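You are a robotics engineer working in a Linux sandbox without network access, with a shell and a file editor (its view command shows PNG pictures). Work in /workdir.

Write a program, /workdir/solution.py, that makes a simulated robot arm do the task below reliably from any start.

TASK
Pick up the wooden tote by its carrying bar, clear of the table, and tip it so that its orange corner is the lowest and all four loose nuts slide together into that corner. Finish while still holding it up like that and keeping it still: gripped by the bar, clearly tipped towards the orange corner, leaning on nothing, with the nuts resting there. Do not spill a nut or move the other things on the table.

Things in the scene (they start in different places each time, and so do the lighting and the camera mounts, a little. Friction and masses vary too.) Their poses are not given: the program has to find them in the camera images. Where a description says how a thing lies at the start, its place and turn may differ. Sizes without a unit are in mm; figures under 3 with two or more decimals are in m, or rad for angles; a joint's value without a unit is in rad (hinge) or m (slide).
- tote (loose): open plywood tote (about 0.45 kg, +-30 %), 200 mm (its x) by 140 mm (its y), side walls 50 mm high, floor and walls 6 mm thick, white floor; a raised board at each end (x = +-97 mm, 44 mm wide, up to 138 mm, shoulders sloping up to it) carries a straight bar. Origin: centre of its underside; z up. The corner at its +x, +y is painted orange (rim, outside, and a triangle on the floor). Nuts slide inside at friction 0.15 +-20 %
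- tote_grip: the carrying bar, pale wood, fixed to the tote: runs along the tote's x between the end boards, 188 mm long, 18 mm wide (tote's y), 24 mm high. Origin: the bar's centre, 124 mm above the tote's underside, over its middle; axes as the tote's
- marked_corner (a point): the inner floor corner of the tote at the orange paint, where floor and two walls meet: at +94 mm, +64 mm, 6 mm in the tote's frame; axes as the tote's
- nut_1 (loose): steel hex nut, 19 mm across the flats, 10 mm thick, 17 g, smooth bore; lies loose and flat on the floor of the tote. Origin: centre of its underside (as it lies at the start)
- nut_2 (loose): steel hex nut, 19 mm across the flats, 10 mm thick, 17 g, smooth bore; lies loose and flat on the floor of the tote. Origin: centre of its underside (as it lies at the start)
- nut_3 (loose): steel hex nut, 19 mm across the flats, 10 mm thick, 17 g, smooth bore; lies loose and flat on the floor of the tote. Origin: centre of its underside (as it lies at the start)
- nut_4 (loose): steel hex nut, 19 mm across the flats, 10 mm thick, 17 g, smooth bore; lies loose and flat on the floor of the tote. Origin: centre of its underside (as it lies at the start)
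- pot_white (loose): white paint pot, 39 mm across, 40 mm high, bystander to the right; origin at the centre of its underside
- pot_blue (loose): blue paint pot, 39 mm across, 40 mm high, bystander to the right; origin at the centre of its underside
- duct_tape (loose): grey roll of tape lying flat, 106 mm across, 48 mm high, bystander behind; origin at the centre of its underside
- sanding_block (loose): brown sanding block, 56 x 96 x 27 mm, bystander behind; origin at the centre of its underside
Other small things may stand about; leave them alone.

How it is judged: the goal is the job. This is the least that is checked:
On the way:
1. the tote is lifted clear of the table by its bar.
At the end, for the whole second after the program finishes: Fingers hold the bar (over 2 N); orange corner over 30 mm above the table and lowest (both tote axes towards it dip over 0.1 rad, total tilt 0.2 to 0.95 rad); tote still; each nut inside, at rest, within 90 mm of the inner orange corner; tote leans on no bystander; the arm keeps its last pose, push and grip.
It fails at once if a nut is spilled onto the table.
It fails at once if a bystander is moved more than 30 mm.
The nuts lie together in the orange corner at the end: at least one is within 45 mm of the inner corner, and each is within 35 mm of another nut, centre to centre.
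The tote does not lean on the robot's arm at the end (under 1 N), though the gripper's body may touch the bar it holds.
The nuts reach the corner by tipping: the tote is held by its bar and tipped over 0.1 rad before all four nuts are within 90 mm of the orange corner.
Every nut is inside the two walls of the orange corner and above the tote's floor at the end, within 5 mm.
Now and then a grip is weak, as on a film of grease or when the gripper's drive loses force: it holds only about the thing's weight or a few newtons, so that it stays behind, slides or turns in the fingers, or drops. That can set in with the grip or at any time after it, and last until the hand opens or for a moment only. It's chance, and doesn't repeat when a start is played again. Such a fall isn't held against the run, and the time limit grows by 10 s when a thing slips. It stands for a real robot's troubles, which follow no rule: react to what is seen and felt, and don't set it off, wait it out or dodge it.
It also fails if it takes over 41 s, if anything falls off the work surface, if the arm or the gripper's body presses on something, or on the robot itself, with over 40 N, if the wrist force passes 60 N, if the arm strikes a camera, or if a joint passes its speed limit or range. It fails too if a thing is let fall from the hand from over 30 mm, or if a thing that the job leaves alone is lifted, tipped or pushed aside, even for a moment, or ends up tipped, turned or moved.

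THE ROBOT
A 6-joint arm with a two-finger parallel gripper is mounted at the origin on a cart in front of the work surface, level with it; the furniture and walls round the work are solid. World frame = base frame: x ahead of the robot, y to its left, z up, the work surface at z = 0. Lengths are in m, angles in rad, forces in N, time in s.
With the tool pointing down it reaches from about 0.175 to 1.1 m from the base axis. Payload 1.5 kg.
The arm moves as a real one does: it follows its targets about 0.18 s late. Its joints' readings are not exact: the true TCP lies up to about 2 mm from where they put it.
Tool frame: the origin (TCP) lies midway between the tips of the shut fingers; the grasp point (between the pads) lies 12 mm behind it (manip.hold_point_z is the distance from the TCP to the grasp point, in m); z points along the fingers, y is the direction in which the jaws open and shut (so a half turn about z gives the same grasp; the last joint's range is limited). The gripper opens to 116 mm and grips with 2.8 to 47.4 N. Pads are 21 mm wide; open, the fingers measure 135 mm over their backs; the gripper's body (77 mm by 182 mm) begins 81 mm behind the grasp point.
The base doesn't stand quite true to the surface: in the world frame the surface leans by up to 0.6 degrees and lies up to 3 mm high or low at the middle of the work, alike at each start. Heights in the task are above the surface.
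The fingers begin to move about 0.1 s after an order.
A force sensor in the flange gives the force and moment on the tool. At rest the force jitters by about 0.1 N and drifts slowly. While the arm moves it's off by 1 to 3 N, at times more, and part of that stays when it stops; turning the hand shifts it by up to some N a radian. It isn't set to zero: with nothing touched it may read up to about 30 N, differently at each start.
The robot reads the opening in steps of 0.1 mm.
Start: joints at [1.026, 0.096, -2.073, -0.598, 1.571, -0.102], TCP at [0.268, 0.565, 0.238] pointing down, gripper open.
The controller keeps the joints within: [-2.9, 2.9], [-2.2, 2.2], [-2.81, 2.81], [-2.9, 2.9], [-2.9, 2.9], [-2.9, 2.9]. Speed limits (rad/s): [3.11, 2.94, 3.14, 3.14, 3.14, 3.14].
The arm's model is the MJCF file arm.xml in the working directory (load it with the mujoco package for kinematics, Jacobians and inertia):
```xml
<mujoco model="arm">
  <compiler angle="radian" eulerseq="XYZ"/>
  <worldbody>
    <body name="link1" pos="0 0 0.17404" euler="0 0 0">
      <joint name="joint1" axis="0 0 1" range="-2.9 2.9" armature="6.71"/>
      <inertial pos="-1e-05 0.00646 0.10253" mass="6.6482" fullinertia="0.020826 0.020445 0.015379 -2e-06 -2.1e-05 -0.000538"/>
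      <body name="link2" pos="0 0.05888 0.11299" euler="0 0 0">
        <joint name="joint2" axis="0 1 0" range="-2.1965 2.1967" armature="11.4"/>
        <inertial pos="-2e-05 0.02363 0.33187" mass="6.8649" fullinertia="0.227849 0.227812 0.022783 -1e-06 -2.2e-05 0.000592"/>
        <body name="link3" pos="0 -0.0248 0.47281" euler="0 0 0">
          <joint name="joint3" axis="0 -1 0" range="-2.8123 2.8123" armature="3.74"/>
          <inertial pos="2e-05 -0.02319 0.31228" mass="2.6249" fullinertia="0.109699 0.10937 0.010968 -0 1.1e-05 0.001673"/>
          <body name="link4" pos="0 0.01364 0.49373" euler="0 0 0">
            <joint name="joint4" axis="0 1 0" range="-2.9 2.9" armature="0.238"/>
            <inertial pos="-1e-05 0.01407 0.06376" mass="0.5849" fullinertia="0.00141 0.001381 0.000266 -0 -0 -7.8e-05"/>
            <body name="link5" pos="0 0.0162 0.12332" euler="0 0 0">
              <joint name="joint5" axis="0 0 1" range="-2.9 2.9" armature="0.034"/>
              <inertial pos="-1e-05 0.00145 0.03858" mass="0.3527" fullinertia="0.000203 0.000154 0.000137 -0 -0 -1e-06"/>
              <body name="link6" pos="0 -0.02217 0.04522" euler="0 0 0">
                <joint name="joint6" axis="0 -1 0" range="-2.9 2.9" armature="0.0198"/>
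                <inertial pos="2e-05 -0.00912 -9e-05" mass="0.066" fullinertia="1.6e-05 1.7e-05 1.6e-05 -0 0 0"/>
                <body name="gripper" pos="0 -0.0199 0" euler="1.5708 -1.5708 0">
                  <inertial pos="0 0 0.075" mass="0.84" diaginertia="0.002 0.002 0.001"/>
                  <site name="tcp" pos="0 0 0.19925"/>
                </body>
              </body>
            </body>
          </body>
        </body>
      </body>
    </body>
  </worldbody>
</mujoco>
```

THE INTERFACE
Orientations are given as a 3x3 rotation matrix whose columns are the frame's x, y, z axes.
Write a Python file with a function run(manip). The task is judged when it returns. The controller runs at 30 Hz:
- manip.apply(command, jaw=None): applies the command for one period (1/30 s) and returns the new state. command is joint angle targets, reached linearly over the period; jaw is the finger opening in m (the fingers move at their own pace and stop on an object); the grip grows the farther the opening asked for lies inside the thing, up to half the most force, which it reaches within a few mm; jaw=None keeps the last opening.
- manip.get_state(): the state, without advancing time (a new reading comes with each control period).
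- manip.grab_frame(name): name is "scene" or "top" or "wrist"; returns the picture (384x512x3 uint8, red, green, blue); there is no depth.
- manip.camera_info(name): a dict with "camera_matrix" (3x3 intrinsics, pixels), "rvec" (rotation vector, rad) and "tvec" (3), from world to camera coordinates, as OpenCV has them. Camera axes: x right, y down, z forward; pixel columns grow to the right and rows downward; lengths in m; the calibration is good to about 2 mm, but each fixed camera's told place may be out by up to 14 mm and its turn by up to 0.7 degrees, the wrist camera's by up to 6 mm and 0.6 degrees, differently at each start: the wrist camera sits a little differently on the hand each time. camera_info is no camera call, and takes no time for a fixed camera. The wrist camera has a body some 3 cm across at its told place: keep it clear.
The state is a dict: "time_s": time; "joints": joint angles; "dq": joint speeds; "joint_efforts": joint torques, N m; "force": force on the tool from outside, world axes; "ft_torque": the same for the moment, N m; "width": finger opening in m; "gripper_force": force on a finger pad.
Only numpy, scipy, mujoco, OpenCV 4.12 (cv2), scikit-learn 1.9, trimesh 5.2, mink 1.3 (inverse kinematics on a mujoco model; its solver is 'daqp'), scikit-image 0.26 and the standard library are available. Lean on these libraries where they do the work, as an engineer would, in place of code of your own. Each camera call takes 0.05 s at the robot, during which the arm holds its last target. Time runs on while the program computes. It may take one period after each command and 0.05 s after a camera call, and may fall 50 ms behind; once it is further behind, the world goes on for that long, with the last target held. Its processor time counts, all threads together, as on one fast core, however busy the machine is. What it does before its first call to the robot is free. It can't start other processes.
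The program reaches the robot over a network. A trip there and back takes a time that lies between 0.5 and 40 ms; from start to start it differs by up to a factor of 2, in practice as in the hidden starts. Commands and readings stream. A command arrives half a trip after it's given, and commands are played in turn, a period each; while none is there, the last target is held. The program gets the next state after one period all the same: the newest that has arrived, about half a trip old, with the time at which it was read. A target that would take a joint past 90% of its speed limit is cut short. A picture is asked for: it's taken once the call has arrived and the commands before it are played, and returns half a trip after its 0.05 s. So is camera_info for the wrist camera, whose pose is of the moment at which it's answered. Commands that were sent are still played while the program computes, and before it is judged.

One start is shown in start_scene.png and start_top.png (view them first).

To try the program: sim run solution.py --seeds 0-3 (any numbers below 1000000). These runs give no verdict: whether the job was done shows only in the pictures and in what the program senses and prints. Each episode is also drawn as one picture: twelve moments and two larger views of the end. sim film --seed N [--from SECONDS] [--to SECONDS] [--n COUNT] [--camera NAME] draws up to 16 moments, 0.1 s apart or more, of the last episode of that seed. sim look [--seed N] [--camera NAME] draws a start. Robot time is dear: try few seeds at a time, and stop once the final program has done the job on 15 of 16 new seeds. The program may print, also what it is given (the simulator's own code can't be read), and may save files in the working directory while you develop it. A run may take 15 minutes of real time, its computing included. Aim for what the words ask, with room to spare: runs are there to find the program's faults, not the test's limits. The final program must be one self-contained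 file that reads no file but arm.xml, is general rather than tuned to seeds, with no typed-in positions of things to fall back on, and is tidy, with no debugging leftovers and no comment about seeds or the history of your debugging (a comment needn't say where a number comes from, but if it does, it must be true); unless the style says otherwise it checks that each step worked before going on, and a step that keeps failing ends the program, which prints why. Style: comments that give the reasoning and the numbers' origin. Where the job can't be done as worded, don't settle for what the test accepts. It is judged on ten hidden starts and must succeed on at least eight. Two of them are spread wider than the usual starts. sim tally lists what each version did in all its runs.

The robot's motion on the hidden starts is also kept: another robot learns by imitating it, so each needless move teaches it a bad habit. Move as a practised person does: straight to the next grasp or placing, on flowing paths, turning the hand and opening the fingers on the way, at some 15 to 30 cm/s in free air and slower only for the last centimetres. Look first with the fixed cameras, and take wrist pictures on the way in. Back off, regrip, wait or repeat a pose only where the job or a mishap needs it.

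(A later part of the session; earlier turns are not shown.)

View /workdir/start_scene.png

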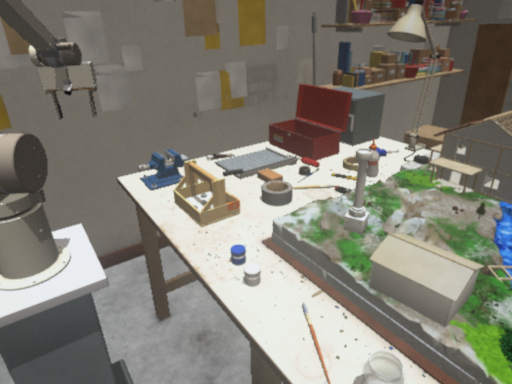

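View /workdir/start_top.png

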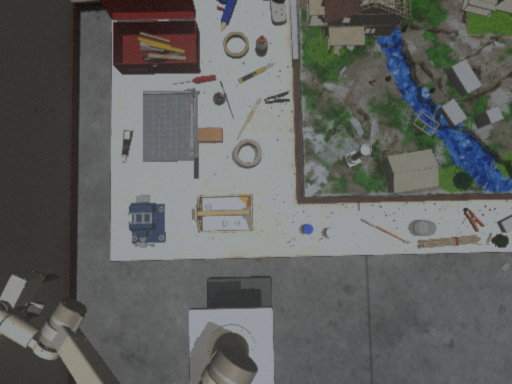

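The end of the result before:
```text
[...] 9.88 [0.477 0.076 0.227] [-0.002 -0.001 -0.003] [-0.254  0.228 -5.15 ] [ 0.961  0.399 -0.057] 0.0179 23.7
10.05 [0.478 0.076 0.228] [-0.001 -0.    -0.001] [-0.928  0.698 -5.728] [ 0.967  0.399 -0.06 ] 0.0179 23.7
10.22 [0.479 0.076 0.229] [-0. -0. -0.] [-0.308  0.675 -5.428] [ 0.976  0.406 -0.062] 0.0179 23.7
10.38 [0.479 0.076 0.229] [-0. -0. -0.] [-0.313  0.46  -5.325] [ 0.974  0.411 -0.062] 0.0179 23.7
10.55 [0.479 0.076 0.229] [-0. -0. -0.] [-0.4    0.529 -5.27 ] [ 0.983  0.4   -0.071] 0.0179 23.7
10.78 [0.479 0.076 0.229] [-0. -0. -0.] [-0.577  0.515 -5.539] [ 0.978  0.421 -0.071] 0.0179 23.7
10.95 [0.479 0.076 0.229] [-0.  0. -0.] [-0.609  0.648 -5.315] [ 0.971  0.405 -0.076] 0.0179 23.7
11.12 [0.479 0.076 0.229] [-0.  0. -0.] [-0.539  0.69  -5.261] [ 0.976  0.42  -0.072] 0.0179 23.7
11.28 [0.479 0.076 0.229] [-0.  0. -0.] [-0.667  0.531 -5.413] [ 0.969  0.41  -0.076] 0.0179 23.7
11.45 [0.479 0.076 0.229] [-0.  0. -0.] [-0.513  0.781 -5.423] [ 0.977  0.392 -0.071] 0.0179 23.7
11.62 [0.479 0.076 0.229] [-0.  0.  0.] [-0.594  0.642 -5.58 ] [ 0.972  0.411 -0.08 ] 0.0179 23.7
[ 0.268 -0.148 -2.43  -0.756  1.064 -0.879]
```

```bash
cd /workdir; cat > solution.py <<'E'
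"""Lift the tote by its bar and tip it until the nuts lie in the orange corner.

The top camera finds the tote and a wrist picture on the way in corrects the
aim. The hand then lifts and tips in one movement, and the wrist camera checks
the result. A grip that gives way is answered by setting down and regripping.

Poses are 4x4 matrices in the world frame unless said otherwise; m, rad, N, s.
"""
import itertools

import cv2
import mink
import mujoco
import numpy as np
from numpy.linalg import inv, norm
from scipy.spatial.transform import Rotation
from skimage.feature import peak_local_max

DT = 1 / 30
LAG = 0.18                  # the arm follows its targets this late
CAMERA_CALL = 0.05

# The tote, from the task description.
HALF_X, HALF_Y, RIM_Z = 0.100, 0.070, 0.050
BAR = np.array([0.0, 0.0, 0.124])
BAR_TOP, BAR_WIDTH = 0.136, 0.018
CORNER = np.array([0.094, 0.064, 0.006])
PAINT_LEG = 0.042           # sides of the orange triangle, read off wrist pictures

# Tipping by 0.40 along the bar and 0.35 across it makes 0.53 in all, mid-way in
# the allowed range. A nut against the end wall is then pulled along it by
# 0.33 g, and the highest friction holds it by 0.18 * (0.86 + 0.38) = 0.22 g.
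DIP_X, DIP_Y = 0.40, 0.35
# Twice the height asked for and above the tallest bystander (48 mm), yet low
# enough to keep a fall short.
CORNER_HEIGHT = 0.065
# The TCP in the tote's frame. Gripped 20 mm off centre, the tipped tote hangs
# roughly under the pads and hardly twists them. With the tips 20 mm below the
# bar's centre, the pads cover its whole height.
GRIP = BAR + [-0.020, 0.0, -0.020]
HOVER = 0.12                # above the grip: the tips clear the end boards by 86 mm
JAW_OPEN, JAW_READY = 0.116, 0.060
FIRM_GRIP = 12.0            # half the 23.7 N of a sound grip
SPEED = 0.30
ATTEMPTS = 4


class Failure(Exception):
    """The job cannot go on."""


class Slip(Exception):
    """The grip gave way; another may hold."""


# ------------------------------------------------------------------ geometry

def pose(turn=(0, 0, 0), pos=(0, 0, 0)):
    """The pose with this rotation vector and position."""
    frame = np.eye(4)
    frame[:3, :3] = Rotation.from_rotvec(turn).as_matrix()
    frame[:3, 3] = pos
    return frame


def carry(frame, points):
    return np.asarray(points) @ frame[:3, :3].T + frame[:3, 3]


def about(point, turn, shift=(0, 0, 0)):
    """A turn about a point, then a shift."""
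    return pose(turn, np.add(point, shift)) @ pose(pos=np.negative(point))


def raised(frame, height):
    return pose(pos=(0, 0, height)) @ frame


def heading(frame):
    return np.arctan2(frame[1, 0], frame[0, 0])


def turn_between(a, b):
    return Rotation.from_matrix(a[:3, :3].T @ b[:3, :3]).as_rotvec()


def blend(a, b, share):
    return a @ pose(share * turn_between(a, b), share * (inv(a) @ b)[:3, 3])


def ease(value, start=0.0, end=1.0):
    """Rises smoothly from 0 to 1 as value goes from start to end."""
    u = np.clip((value - start) / (end - start), 0, 1)
    return u * u * (3 - 2 * u)


def grid(xs, ys, z):
    x, y = np.meshgrid(xs, ys, indexing="ij")
    return np.dstack([x, y, np.full_like(x, z)])


def underside(tote):
    """The four outer bottom corners."""
    return carry(tote, [(x, y, 0) for x in (-HALF_X, HALF_X) for y in (-HALF_Y, HALF_Y)])


# -------------------------------------------------------------------- vision

def camera_pose(info):
    return inv(pose(np.ravel(info["rvec"]), np.ravel(info["tvec"])))


def read(layer, pixels):
    """An image layer's values at a 2-D array of pixel positions."""
    return cv2.remap(layer, pixels.astype(np.float32), None, cv2.INTER_LINEAR,
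                     borderMode=cv2.BORDER_REPLICATE)


class View:
    """A picture, with the camera that took it."""

    def __init__(self, image, intrinsics, camera):
        self.intrinsics, self.camera = np.asarray(intrinsics), camera
        self.from_world = inv(camera)
        red, green, blue = cv2.split(image.astype(np.float32))
        # Both layers compare by ratio, so shadows change them little; the
        # offsets quieten the noise of dark pixels. Wood is warm and the paint
        # warmer, while the table and the tote's floor are neutral.
        self.brightness = np.log((red + green + blue) / 3 + 10)
        self.warmth = (red - blue) / (red + blue + 20)
        self.hidden = np.ones_like(red)
        self.hidden[1:-1, 1:-1] = 0

    def project(self, points):
        p = carry(self.from_world, points) @ self.intrinsics.T
        return p[..., :2] / np.maximum(p[..., 2:], 1e-3)

    def sample(self, layer, points):
        return read(layer, self.project(points))

    def hide(self, corners):
        """Mark what lies behind a convex body as unseen."""
        outline = cv2.convexHull(self.project(corners).round().astype(np.int32))
        cv2.fillConvexPoly(self.hidden, outline, 1.0)


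def search_tote(view, centre, reach):
    """Find the upright tote within reach (x, y) of centre; None if it isn't there.

    The picture is laid out to scale at the heights of the bar and the rim. The
    tote is where a warm stripe and a warm rectangle show at one place and turn.
    """
    step = 0.003            # about a pixel of the top camera
    xs, ys = (np.arange(c - r, c + r, step) for c, r in zip(centre, reach))
    at_bar = view.sample(view.warmth, grid(xs, ys, BAR_TOP))
    at_rim = view.sample(view.warmth, grid(xs, ys, RIM_Z))
    span = np.arange(-46, 47) * step    # holds the tote at any turn
    cells = grid(span, span, 0)

    def contrast(layer, warm, cool):
        return cv2.filter2D(layer, -1, np.float32(warm / warm.sum() - cool / cool.sum()))

    best, tote = 0.05, None             # totes score 0.1 to 0.2 in sample pictures
    for yaw in np.radians(np.arange(0, 180, 5)):
        x, y, _ = np.moveaxis(carry(pose((0, 0, -yaw)), cells), 2, 0)
        left, bar, right = ((abs(x) < 0.085) & (abs(y - offset) < BAR_WIDTH / 2)
                            for offset in (0.027, 0, -0.027))
        stripe = np.minimum(contrast(at_bar, bar, left), contrast(at_bar, bar, right))
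        beyond = np.maximum(abs(x) - HALF_X, abs(y) - HALF_Y)
        rim = contrast(at_rim, abs(beyond + 0.004) < 0.004, abs(beyond - 0.010) < 0.004)
        score = np.sqrt(stripe.clip(0) * rim.clip(0))
        i, j = np.unravel_index(score.argmax(), score.shape)
        if score[i, j] > best:
            best, tote = score[i, j], pose((0, 0, yaw), (xs[i], ys[j], 0))
    if tote is None:
        return None

    # The shape is the same after a half turn, so the paint decides. It leads
    # the bare corner's warmth by 0.3 or more in sample pictures.
    inset = grid(*[np.linspace(0.004, 0.030, 10)] * 2, 0)
    triangle = (CORNER - inset)[None, inset.sum(2) < PAINT_LEG - 0.004]
    ways = [tote, tote @ pose((0, 0, np.pi))]
    paint = [np.median(view.sample(view.warmth, carry(way, triangle))) for way in ways]
    return ways[np.argmax(paint)] if np.ptp(paint) > 0.1 else None


def tote_edges(eye):
    """Where wood or paint borders on floor or table, seen from eye.

    Returns points, the edges' directions and directions into the warm side,
    all (like eye) in the tote's frame.
    """
    lines = []
    in_x, in_y, floor = CORNER
    for s in (1, -1):
        # From inside a wall one sees its inner foot and its outer rim; from
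        # outside, its inner rim and its outer foot.
        paint = PAINT_LEG if s > 0 else 0.0
        inner, outer = (floor, RIM_Z) if s * eye[1] < in_y else (RIM_Z, 0.0)
        lines.append(((-0.088, s * in_y, inner), (0.088 - paint, s * in_y, inner), (0, s, 0), 14))
        lines.append(((-0.092, s * HALF_Y, outer), (0.092, s * HALF_Y, outer), (0, -s, 0), 16))
        inner = floor if s * eye[0] < in_x else RIM_Z
        for side in (-1,) if paint else (-1, 1):    # the bar hides the middle
            lines.append(((s * in_x, side * 0.030, inner), (s * in_x, side * 0.058, inner),
                          (s, 0, 0), 8))
        y, z = s * BAR_WIDTH / 2, BAR_TOP - 0.006   # the bar's edges are rounded
        lines.append(((-0.080, y, z), (0.080, y, z), (0, -s, 0), 20))
    lines.append((CORNER - (PAINT_LEG - 0.006, 0.006, 0), CORNER - (0.006, PAINT_LEG - 0.006, 0),
                  (0.707, 0.707, 0), 8))
    rows = [(p, np.subtract(b, a) / norm(np.subtract(b, a)), warm)
            for a, b, warm, count in lines for p in np.linspace(a, b, count)]
    return np.array(rows).transpose(1, 0, 2)


def fit_tote(view, guess, nudges=(np.eye(4),)):
    """Fit the tote's edges to a wrist picture; None if they don't match.

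    The fit starts from whichever nudge of the guess (a pose in the tote's
    frame) suits the picture best.
    """
    points, along, inward = tote_edges(carry(inv(guess), view.camera[:3, 3]))
    starts = guess @ np.asarray(nudges)
    warm, cool = (view.project((points + d * inward) @ starts[:, :3, :3].transpose(0, 2, 1)
                               + starts[:, None, :3, 3]) for d in (0.004, -0.004))
    contrast = (read(view.warmth, warm) - read(view.warmth, cool)).clip(-0.15, 0.15)
    tote = starts[(contrast * (1 - read(view.hidden, cool))).sum(1).argmax()]

    eps = 1e-4
    probes = [about(BAR, d[:3], d[3:]) for d in eps * np.eye(6)]
    # Damping for ill-seen directions: 0.03 rad or 10 mm costs as much as a pixel.
    damping = np.diag([0.03 ** -2] * 3 + [0.010 ** -2] * 3)
    for reach in (9, 6, 4, 3):          # pixels searched on each side of an edge
        pixels = view.project(carry(tote, points))
        tangent = view.project(carry(tote, points + eps * along)) - pixels
        to_warm = view.project(carry(tote, points + eps * inward)) - pixels
        normal = tangent[:, ::-1] * (1, -1) / norm(tangent, axis=1, keepdims=True)
        normal *= np.sign((normal * to_warm).sum(1, keepdims=True))
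        offsets = np.arange(-reach, reach + 0.1, 0.25)
        across = pixels[:, None] + offsets[:, None] * normal[:, None]
        rise = sum(read(view.warmth, across + d * normal[:, None])
                   - read(view.warmth, across - d * normal[:, None]) for d in (0.5, 1.5)) / 2
        miss = offsets[rise.argmax(1)]
        seen = read(view.hidden, across).max(1) == 0
        found = seen & (rise.max(1) > 0.04)
        jacobian = np.column_stack([
            ((view.project(carry(tote @ probe, points)) - pixels) * normal).sum(1) / eps
            for probe in probes])
        step = np.zeros(6)
        for scale in (reach, reach / 2, 1.0, 1.0):  # Cauchy weights drop false edges
            weighted = jacobian.T * found / (1 + ((miss - jacobian @ step) / scale) ** 2)
            step = np.linalg.solve(weighted @ jacobian + damping, weighted @ miss)
        tote = tote @ about(BAR, step[:3], step[3:])
    matched = (found & (abs(miss - jacobian @ step) < 1.5)).sum()
    return tote if matched > max(30, 0.55 * seen.sum()) else None


# The top camera's 14 mm and 0.7 degrees at 1.4 m come to some 30 mm on the table.
AIM_ERRORS = np.array([pose(pos=(x, y, 0)) for x, y in
                       itertools.product(np.linspace(-0.035, 0.035, 15), repeat=2)])
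# Between flat pads the bar can slide along, slide down, and turn about their normal.
SLIPS = np.array([about(BAR, (0, pitch, 0), (x, 0, z)) for pitch, x, z in itertools.product(
    np.linspace(-0.4, 0.4, 21), np.linspace(-0.02, 0.02, 7), np.linspace(-0.024, 0.008, 5))])


def find_nuts(view, tote):
    """Centres of the nuts in plain sight, in the tote's frame.

    A nut has edges all round its bore and all round its outside, which a
    shadow's border or a wall has not.
    """
    xs, ys = (np.arange(-half, half, 0.001) for half in (HALF_X + 0.01, HALF_Y + 0.01))
    tops = grid(xs, ys, CORNER[2] + 0.010)          # 1 mm cells at the nuts' top faces
    pixels = view.project(carry(tote, tops))
    slope_x, slope_y = np.gradient(cv2.GaussianBlur(read(view.brightness, pixels), (0, 0), 0.8))
    rings = []
    for radii in ((4, 5, 6), (9, 10, 11)):
        spokes = []
        for angle in np.arange(12) * np.pi / 6:
            c, s = np.float32([np.cos(angle), np.sin(angle)])
            radial = abs(c * slope_x + s * slope_y) - abs(c * slope_y - s * slope_x)
            spokes.append(np.max([np.roll(radial, (-round(r * c), -round(r * s)), (0, 1))
                                  for r in radii], axis=0))
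        rings.append((np.array(spokes) / 0.03).clip(0, 1).mean(0))
    score = np.minimum(*rings)
    inside = (abs(tops[..., :2]) < CORNER[:2] - 0.006).all(2)
    score *= inside & (read(view.hidden, pixels) == 0)
    peaks = peak_local_max(score, min_distance=14, threshold_abs=0.7, p_norm=2,
                           footprint=np.ones((5, 5)), exclude_border=False)
    return tops[tuple(peaks.T)]


# --------------------------------------------------------------------- robot

class Robot:
    """Tool-pose commands and calibrated pictures on top of manip."""

    def __init__(self, manip):
        model = mujoco.MjModel.from_xml_path("arm.xml")
        self.commanded, self.measured = mink.Configuration(model), mink.Configuration(model)
        self.task = mink.FrameTask("tcp", "site", position_cost=1.0, orientation_cost=0.3)
        self.limits = [mink.ConfigurationLimit(model, min_distance_from_limits=0.05)]
        self.manip = manip
        self.state = manip.get_state()
        self.commanded.update(self.state["joints"])
        self.target = self.tool()
        info = manip.camera_info("wrist")
        self.intrinsics = info["camera_matrix"]
        self.mount = inv(self.target) @ camera_pose(info)
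        self.centre_wrist_camera()

    def tool(self, joints=None):
        self.measured.update(self.state["joints"] if joints is None else joints)
        return self.measured.get_transform_frame_to_world("tcp", "site").as_matrix()

    def step(self, target, jaw=None):
        self.task.set_target(mink.SE3.from_matrix(target))
        for _ in range(3):
            change = mink.solve_ik(self.commanded, [self.task], 1.0, "daqp",
                                   damping=1e-5, limits=self.limits)
            self.commanded.integrate_inplace(change, 1.0)
        self.target = target
        self.state = self.manip.apply(self.commanded.q, jaw)

    def line(self, goal, speed=0.15):
        """Targets for a straight, eased move at this mean speed, or 0.6 rad/s."""
        start = self.target
        duration = max(norm(goal[:3, 3] - start[:3, 3]) / speed,
                       norm(turn_between(start, goal)) / 0.6, 0.2)
        return [blend(start, goal, ease(t / duration)) for t in ticks(duration)]

    def hold(self, duration):
        for _ in ticks(duration):
            self.step(self.target)

    def top_view(self):
        info = self.manip.camera_info("top")
        return View(self.manip.grab_frame("top"), info["camera_matrix"], camera_pose(info))

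    def wrist_view(self):
        image = self.manip.grab_frame("wrist")
        self.state = self.manip.get_state()
        # The picture is older than this reading by the length of the call.
        tool = self.tool(self.state["joints"] - CAMERA_CALL * self.state["dq"])
        view = View(image, self.intrinsics, tool @ self.mount)
        # The fingers and the gripper's body, padded for the mount's error.
        gap = self.state["width"] / 2
        for side in (1, -1):
            view.hide(carry(tool, [(x * half, side * (gap + y), z) for x in (1, -1)
                                   for z, half, back in ((0.003, 0.014, 0.012), (-0.09, 0.02, 0.022))
                                   for y in (-0.003, back)]))
        view.hide(carry(tool, list(itertools.product((-0.042, 0.042), (-0.091, 0.091),
                                                     (-0.125, -0.120)))))
        return view

    def centre_wrist_camera(self):
        """Take out the mount's sideways error: the dark pads lie evenly about the TCP."""
        view = self.wrist_view()
        offsets = np.linspace(-0.011, 0.011, 45)
        edges = []
        for side in (1, -1):
            tip = grid(np.linspace(-0.004, 0.004, 9), side * self.state["width"] / 2 + offsets, 0)
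            profile = view.sample(view.brightness, carry(self.tool(), tip)).mean(0)
            edges.append(offsets[np.argmin(side * np.gradient(profile))])
        if np.ptp(edges) < 0.006:       # the two fingers agree
            self.mount[1, 3] -= np.mean(edges)

    def on_bar(self):
        return self.state["width"] > BAR_WIDTH - 0.005

    def check_grip(self):
        if not self.on_bar():
            raise Slip("the bar is not between the fingers")
        if self.state["gripper_force"] < FIRM_GRIP:
            raise Slip(f"the grip is only {self.state['gripper_force']:.1f} N")
        if abs(self.state["width"] - BAR_WIDTH) > 0.003:
            raise Slip("the bar sits askew in the fingers")


def ticks(duration):
    return DT * np.arange(1, np.ceil(duration / DT) + 1)


# ----------------------------------------------------------------- the steps

def choose_grasp(tote, tool):
    """The tool's pose in the tote's frame: of the two, the one with less turning."""
    def cost(grasp):
        goal = tote @ grasp
        # Pointing down, joint 6 is about the hand's turn from the radial
        # direction. Up to 2.25 of its 2.9 leaves room for tipping.
        radial = pose((0, 0, np.arctan2(goal[1, 3], goal[0, 3])))
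        return abs(heading(inv(radial) @ goal)) > 2.25, norm(turn_between(tool, goal))

    return min((pose((np.pi, 0, 0), GRIP), pose((0, np.pi, 0), GRIP)), key=cost)


def swoop(start, goal):
    """Targets that run to above the goal and round off into a straight descent."""
    first, last = start[:3, 3], goal[:3, 3]
    above = last + (0, 0, HOVER)
    radius = 0.07           # the descent is plumb before the tips reach the bar
    entry = above + (first - above) * radius / max(norm(first - above), radius)
    u = np.linspace(0, 1, 60)[:, None]
    bend = (1 - u) ** 2 * entry + 2 * u * (1 - u) * above + u ** 2 * (above - (0, 0, radius))
    path = np.vstack([first, bend, last])
    length = np.r_[0, np.cumsum(norm(np.diff(path, axis=0), axis=1))]
    # Speed up at 0.8 m/s^2 and brake at 0.18, which is 10 cm/s as the tips pass the bar.
    gone = np.linspace(0, length[-1], 400)
    speed = np.sqrt(2 * np.minimum(0.8 * gone, 0.18 * gone[::-1])).clip(0, SPEED)
    clock = np.r_[0, np.cumsum(2 * np.diff(gone) / (speed[1:] + speed[:-1]))]
    for distance in np.interp(ticks(clock[-1]), clock, gone):
        target = blend(start, goal, ease(distance, 0, 0.75 * length[-1]))
        target[:3, 3] = [np.interp(distance, length, axis) for axis in path.T]
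        yield target


def standing(tote):
    """A fitted pose put flat on the table under its bar; None unless it is upright."""
    if tote is None or tote[2, 2] < np.cos(0.25):
        return None
    return pose((0, 0, heading(tote)), carry(tote, BAR) * (1, 1, 0))


def look_from_above(robot, tote):
    """Rise clear of the tote's last known place and find it with the wrist camera."""
    grasp = choose_grasp(tote, robot.target)
    for height in (HOVER, HOVER + 0.12):
        for target in robot.line(raised(tote @ grasp, height)):
            robot.step(target, JAW_OPEN)
        robot.hold(LAG)
        view = robot.wrist_view()
        found = search_tote(view, tote[:2, 3], (0.22, 0.22))
        if found is not None:
            found = standing(fit_tote(view, found))
        if found is not None:
            return found
    raise Failure("no upright tote is to be seen under the hand")


def reach(robot, tote, grasp, correct_aim):
    """Bring the fingers round the bar. Returns the tote's pose, or None if unsure of it."""
    goal = tote @ grasp
    # At the upper height the wrist camera has the whole tote in view; at the
    # lower the tips are still 18 mm above the bar.
    look_at, aimed_by = HOVER - 0.015, 0.05
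    aim = goal
    for target in swoop(robot.target, goal):
        height = target[2, 3] - goal[2, 3]
        if correct_aim and height < look_at:
            tote = standing(fit_tote(robot.wrist_view(), tote, AIM_ERRORS))
            if tote is None:
                return None
            aim, correct_aim = tote @ grasp, False
        if height > aimed_by:
            free = robot.state["force"][2]
        elif robot.state["force"][2] - free > 10:   # well over the error in motion
            return None
        correction = blend(goal, aim, ease(height, look_at, aimed_by)) @ inv(goal)
        robot.step(correction @ target, JAW_OPEN if correct_aim else JAW_READY)
    return tote


def grip(robot):
    """Shut the fingers until they have pressed firmly for three readings."""
    firm = 0
    for _ in ticks(1.0):
        robot.step(robot.target, 0.0)
        firm = firm + 1 if robot.state["gripper_force"] > FIRM_GRIP else 0
        if firm == 3:
            break
    robot.check_grip()


def carry_through(robot, targets):
    """Follow targets with the tote in hand; stop if the grip is bad thrice running."""
    bad = 0
    for target in targets:
        robot.step(target)
        try:
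            robot.check_grip()
            bad = 0
        except Slip:
            bad += 1
            if bad == 3:
                raise


def tipped(tote, dip_x, dip_y, corner_height):
    """The tote tipped about the middle of its tray, so that it stays over its own place."""
    frame = tote @ about((0, 0, RIM_Z / 2), (-dip_y, dip_x, 0))
    return raised(frame, corner_height - carry(frame, CORNER)[2])


def lift_and_tip(robot, tote, grasp):
    """Lift, and begin to tip once the tote is some 3 cm up.

    The dip along the bar leads. That sends the nuts down the tote's diagonal
    into a heap, where equal dips would queue them along the long wall.
    """
    carry_through(robot, (
        tipped(tote, DIP_X * ease(t, 0.35, 1.75), DIP_Y * ease(t, 0.45, 2.2),
               CORNER[2] + (CORNER_HEIGHT - CORNER[2]) * ease(t, 0, 0.75)) @ grasp
        for t in ticks(2.2 + LAG)))


def inspect(robot, grasp):
    """The held tote's pose in the tool's frame and the nuts in sight."""
    view = robot.wrist_view()
    tote = fit_tote(view, robot.tool() @ inv(grasp), SLIPS)
    if tote is None:
        raise Slip("the tote is not where the hand should hold it")
    held = robot.mount @ view.from_world @ tote
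    # The nuts need steeper dips than the 0.1 asked for to stay pressed together.
    if max(tote[2, :2]) > -0.22 or tote[2, 2] < np.cos(0.8) or carry(tote, CORNER)[2] < 0.045:
        raise Slip("the tote has turned or sunk in the fingers")
    if inv(held)[2, 3] > BAR[2] - 0.008:
        raise Slip("the bar has slid to the fingertips")
    return held, find_nuts(view, tote)


def confirm(robot, tote, grasp):
    """Watch until tote and nuts are at rest; tip further and back if a nut lags."""
    for shakes_left in (2, 1, 0):
        before, _ = inspect(robot, grasp)
        carry_through(robot, [robot.target] * 12)
        held, nuts = inspect(robot, grasp)
        if norm(underside(held) - underside(before), axis=1).max() > 0.004:
            raise Slip("the tote is creeping in the fingers")
        robot.check_grip()
        # Four touching nuts in a row reach 78 mm from the corner. The fingers
        # hide part of the floor, so strays are looked for, not a count of four.
        distances = norm((nuts - CORNER)[:, :2], axis=1)
        if (distances < 0.085).all():
            print(f"Tote held tipped; {len(nuts)} nuts seen in the orange corner, none elsewhere.")
            return
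        if shakes_left:
            rest = robot.target
            steeper = tipped(tote, 1.35 * DIP_X, 1.35 * DIP_Y, CORNER_HEIGHT) @ grasp
            carry_through(robot, robot.line(steeper))
            carry_through(robot, robot.line(rest))
    raise Failure("a nut stays away from the orange corner")


def set_down(robot, tote, grasp, unloaded):
    """Stand the tote where it came from, if it is still in the hand, and let go.

    unloaded is the vertical force reading of the empty hand.
    """
    goal = tote @ grasp
    # A tote that has slid in the fingers lands up to 30 mm early: go slowly there.
    height = min(0.035, robot.tool()[2, 3] - goal[2, 3])
    for stop, speed in ((raised(goal, height), 0.15), (goal, 0.03)):
        for target in robot.line(stop, speed):
            if not robot.on_bar() or robot.state["force"][2] - unloaded > 5:
                robot.target = blend(robot.target, robot.tool(), 0.5)
                break
            robot.step(target)
    for _ in ticks(0.45):
        robot.step(robot.target, JAW_OPEN)


def tip_tote(robot):
    # The search covers the part of the bench in easy reach.
    tote = search_tote(robot.top_view(), (0.58, 0.0), (0.36, 0.50))
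    if tote is None:
        raise Failure("the top camera shows no tote")
    for attempt in range(ATTEMPTS):
        if attempt:
            tote = look_from_above(robot, tote)
        grasp = choose_grasp(tote, robot.target)
        reached = reach(robot, tote, grasp, correct_aim=attempt == 0)
        if reached is None:
            print("The bar was not where expected.")
            continue
        tote, unloaded = reached, robot.state["force"][2]
        try:
            grip(robot)
            lift_and_tip(robot, tote, grasp)
            confirm(robot, tote, grasp)
            return
        except Slip as slip:
            print(f"Slip at {robot.state['time_s']:.1f} s: {slip}.")
            set_down(robot, tote, grasp, unloaded)
    raise Failure(f"no sound grip on the bar in {ATTEMPTS} attempts")


def run(manip):
    cv2.setNumThreads(1)    # every thread's time counts
    try:
        tip_tote(Robot(manip))
    except Failure as failure:
        print(f"Stopped: {failure}.")
E
cat > t4.py <<'E'
from solution import *
import pickle,glob,time
np.set_printoptions(precision=3,suppress=True,linewidth=200)
class M:
    def __init__(s,d):s.d=d;s.q=[]
    def get_state(s):return s.d['s']
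    def camera_info(s,n):return s.d[n][1]
    def grab_frame(s,n):return s.d[n][0]
    def apply(s,q,j):s.q.append(q);return dict(s.d['s'],joints=q,width=.018,gripper_force=23)
for f in sorted(glob.glob('data/c_*')):
    d=pickle.load(open(f,'rb'));r=Robot(M(d));print('%.1f'%(1000*(r.mount[1,3]-.0112)),end=' ')
print()
for x in (.38,.42,.46,.66):
  for y in (-.2,.15):
    Q=[];V=[];E=[]
    for yaw in np.radians(np.arange(0,360,20)):
        m=M(d);r=Robot(m);T=pose((0,0,yaw),(x,y,0));g=choose_grasp(T,r.target);reach(r,T,g,False);lift_and_tip(r,T,g)
        Q+=m.q;V.append(abs(np.diff(m.q,axis=0)).max()*30);E.append(abs(r.tool()-r.target).max())
    print(x,y,np.min(Q,0),np.max(Q,0),'%.2f %.4f'%(max(V),max(E)),len(m.q)/30)
E
python t4.py
```

```text
-1.6 -0.0 4.2 -1.5 -0.5 -1.6 1.5 -2.0 1.7 -2.8 -2.5 3.7 
0.38 -0.2 [-1.003 -0.687 -2.762 -1.265  1.045 -2.422] [ 1.025  0.094 -2.076 -0.005  2.096  1.075] 1.23 0.0606 6.3
0.38 0.15 [-0.173 -0.532 -2.762 -1.138  1.04  -2.313] [ 1.025  0.095 -2.075 -0.006  2.102  0.735] 2.10 0.0941 5.133333333333334
0.42 -0.2 [-0.918 -0.583 -2.762 -1.47   1.043 -2.383] [ 1.024  0.095 -2.019 -0.003  2.101  0.82 ] 1.19 0.0133 6.3
0.42 0.15 [-0.156 -0.364 -2.762 -1.367  1.039 -2.324] [ 1.025  0.095 -2.06  -0.006  2.102  0.707] 2.08 0.0408 5.166666666666667
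0.46 -0.2 [-0.849 -0.494 -2.709 -1.537  1.042 -2.348] [ 1.024  0.156 -1.938  0.004  2.102  0.829] 1.15 0.0000 6.333333333333333
0.46 0.15 [-0.142 -0.252 -2.747 -1.52   1.04  -2.332] [ 1.024  0.122 -1.978 -0.     2.102  0.684] 2.04 0.0000 5.233333333333333
0.66 -0.2 [-0.607 -0.2   -2.368 -1.505  1.039 -2.222] [ 1.024  0.522 -1.442  0.138  2.099  0.878] 1.00 0.0000 6.566666666666666
0.66 0.15 [-0.098  0.    -2.33  -1.511  1.046 -2.364] [ 1.024  0.495 -1.483  0.122  2.101  0.61 ] 1.74 0.0000 5.6
```

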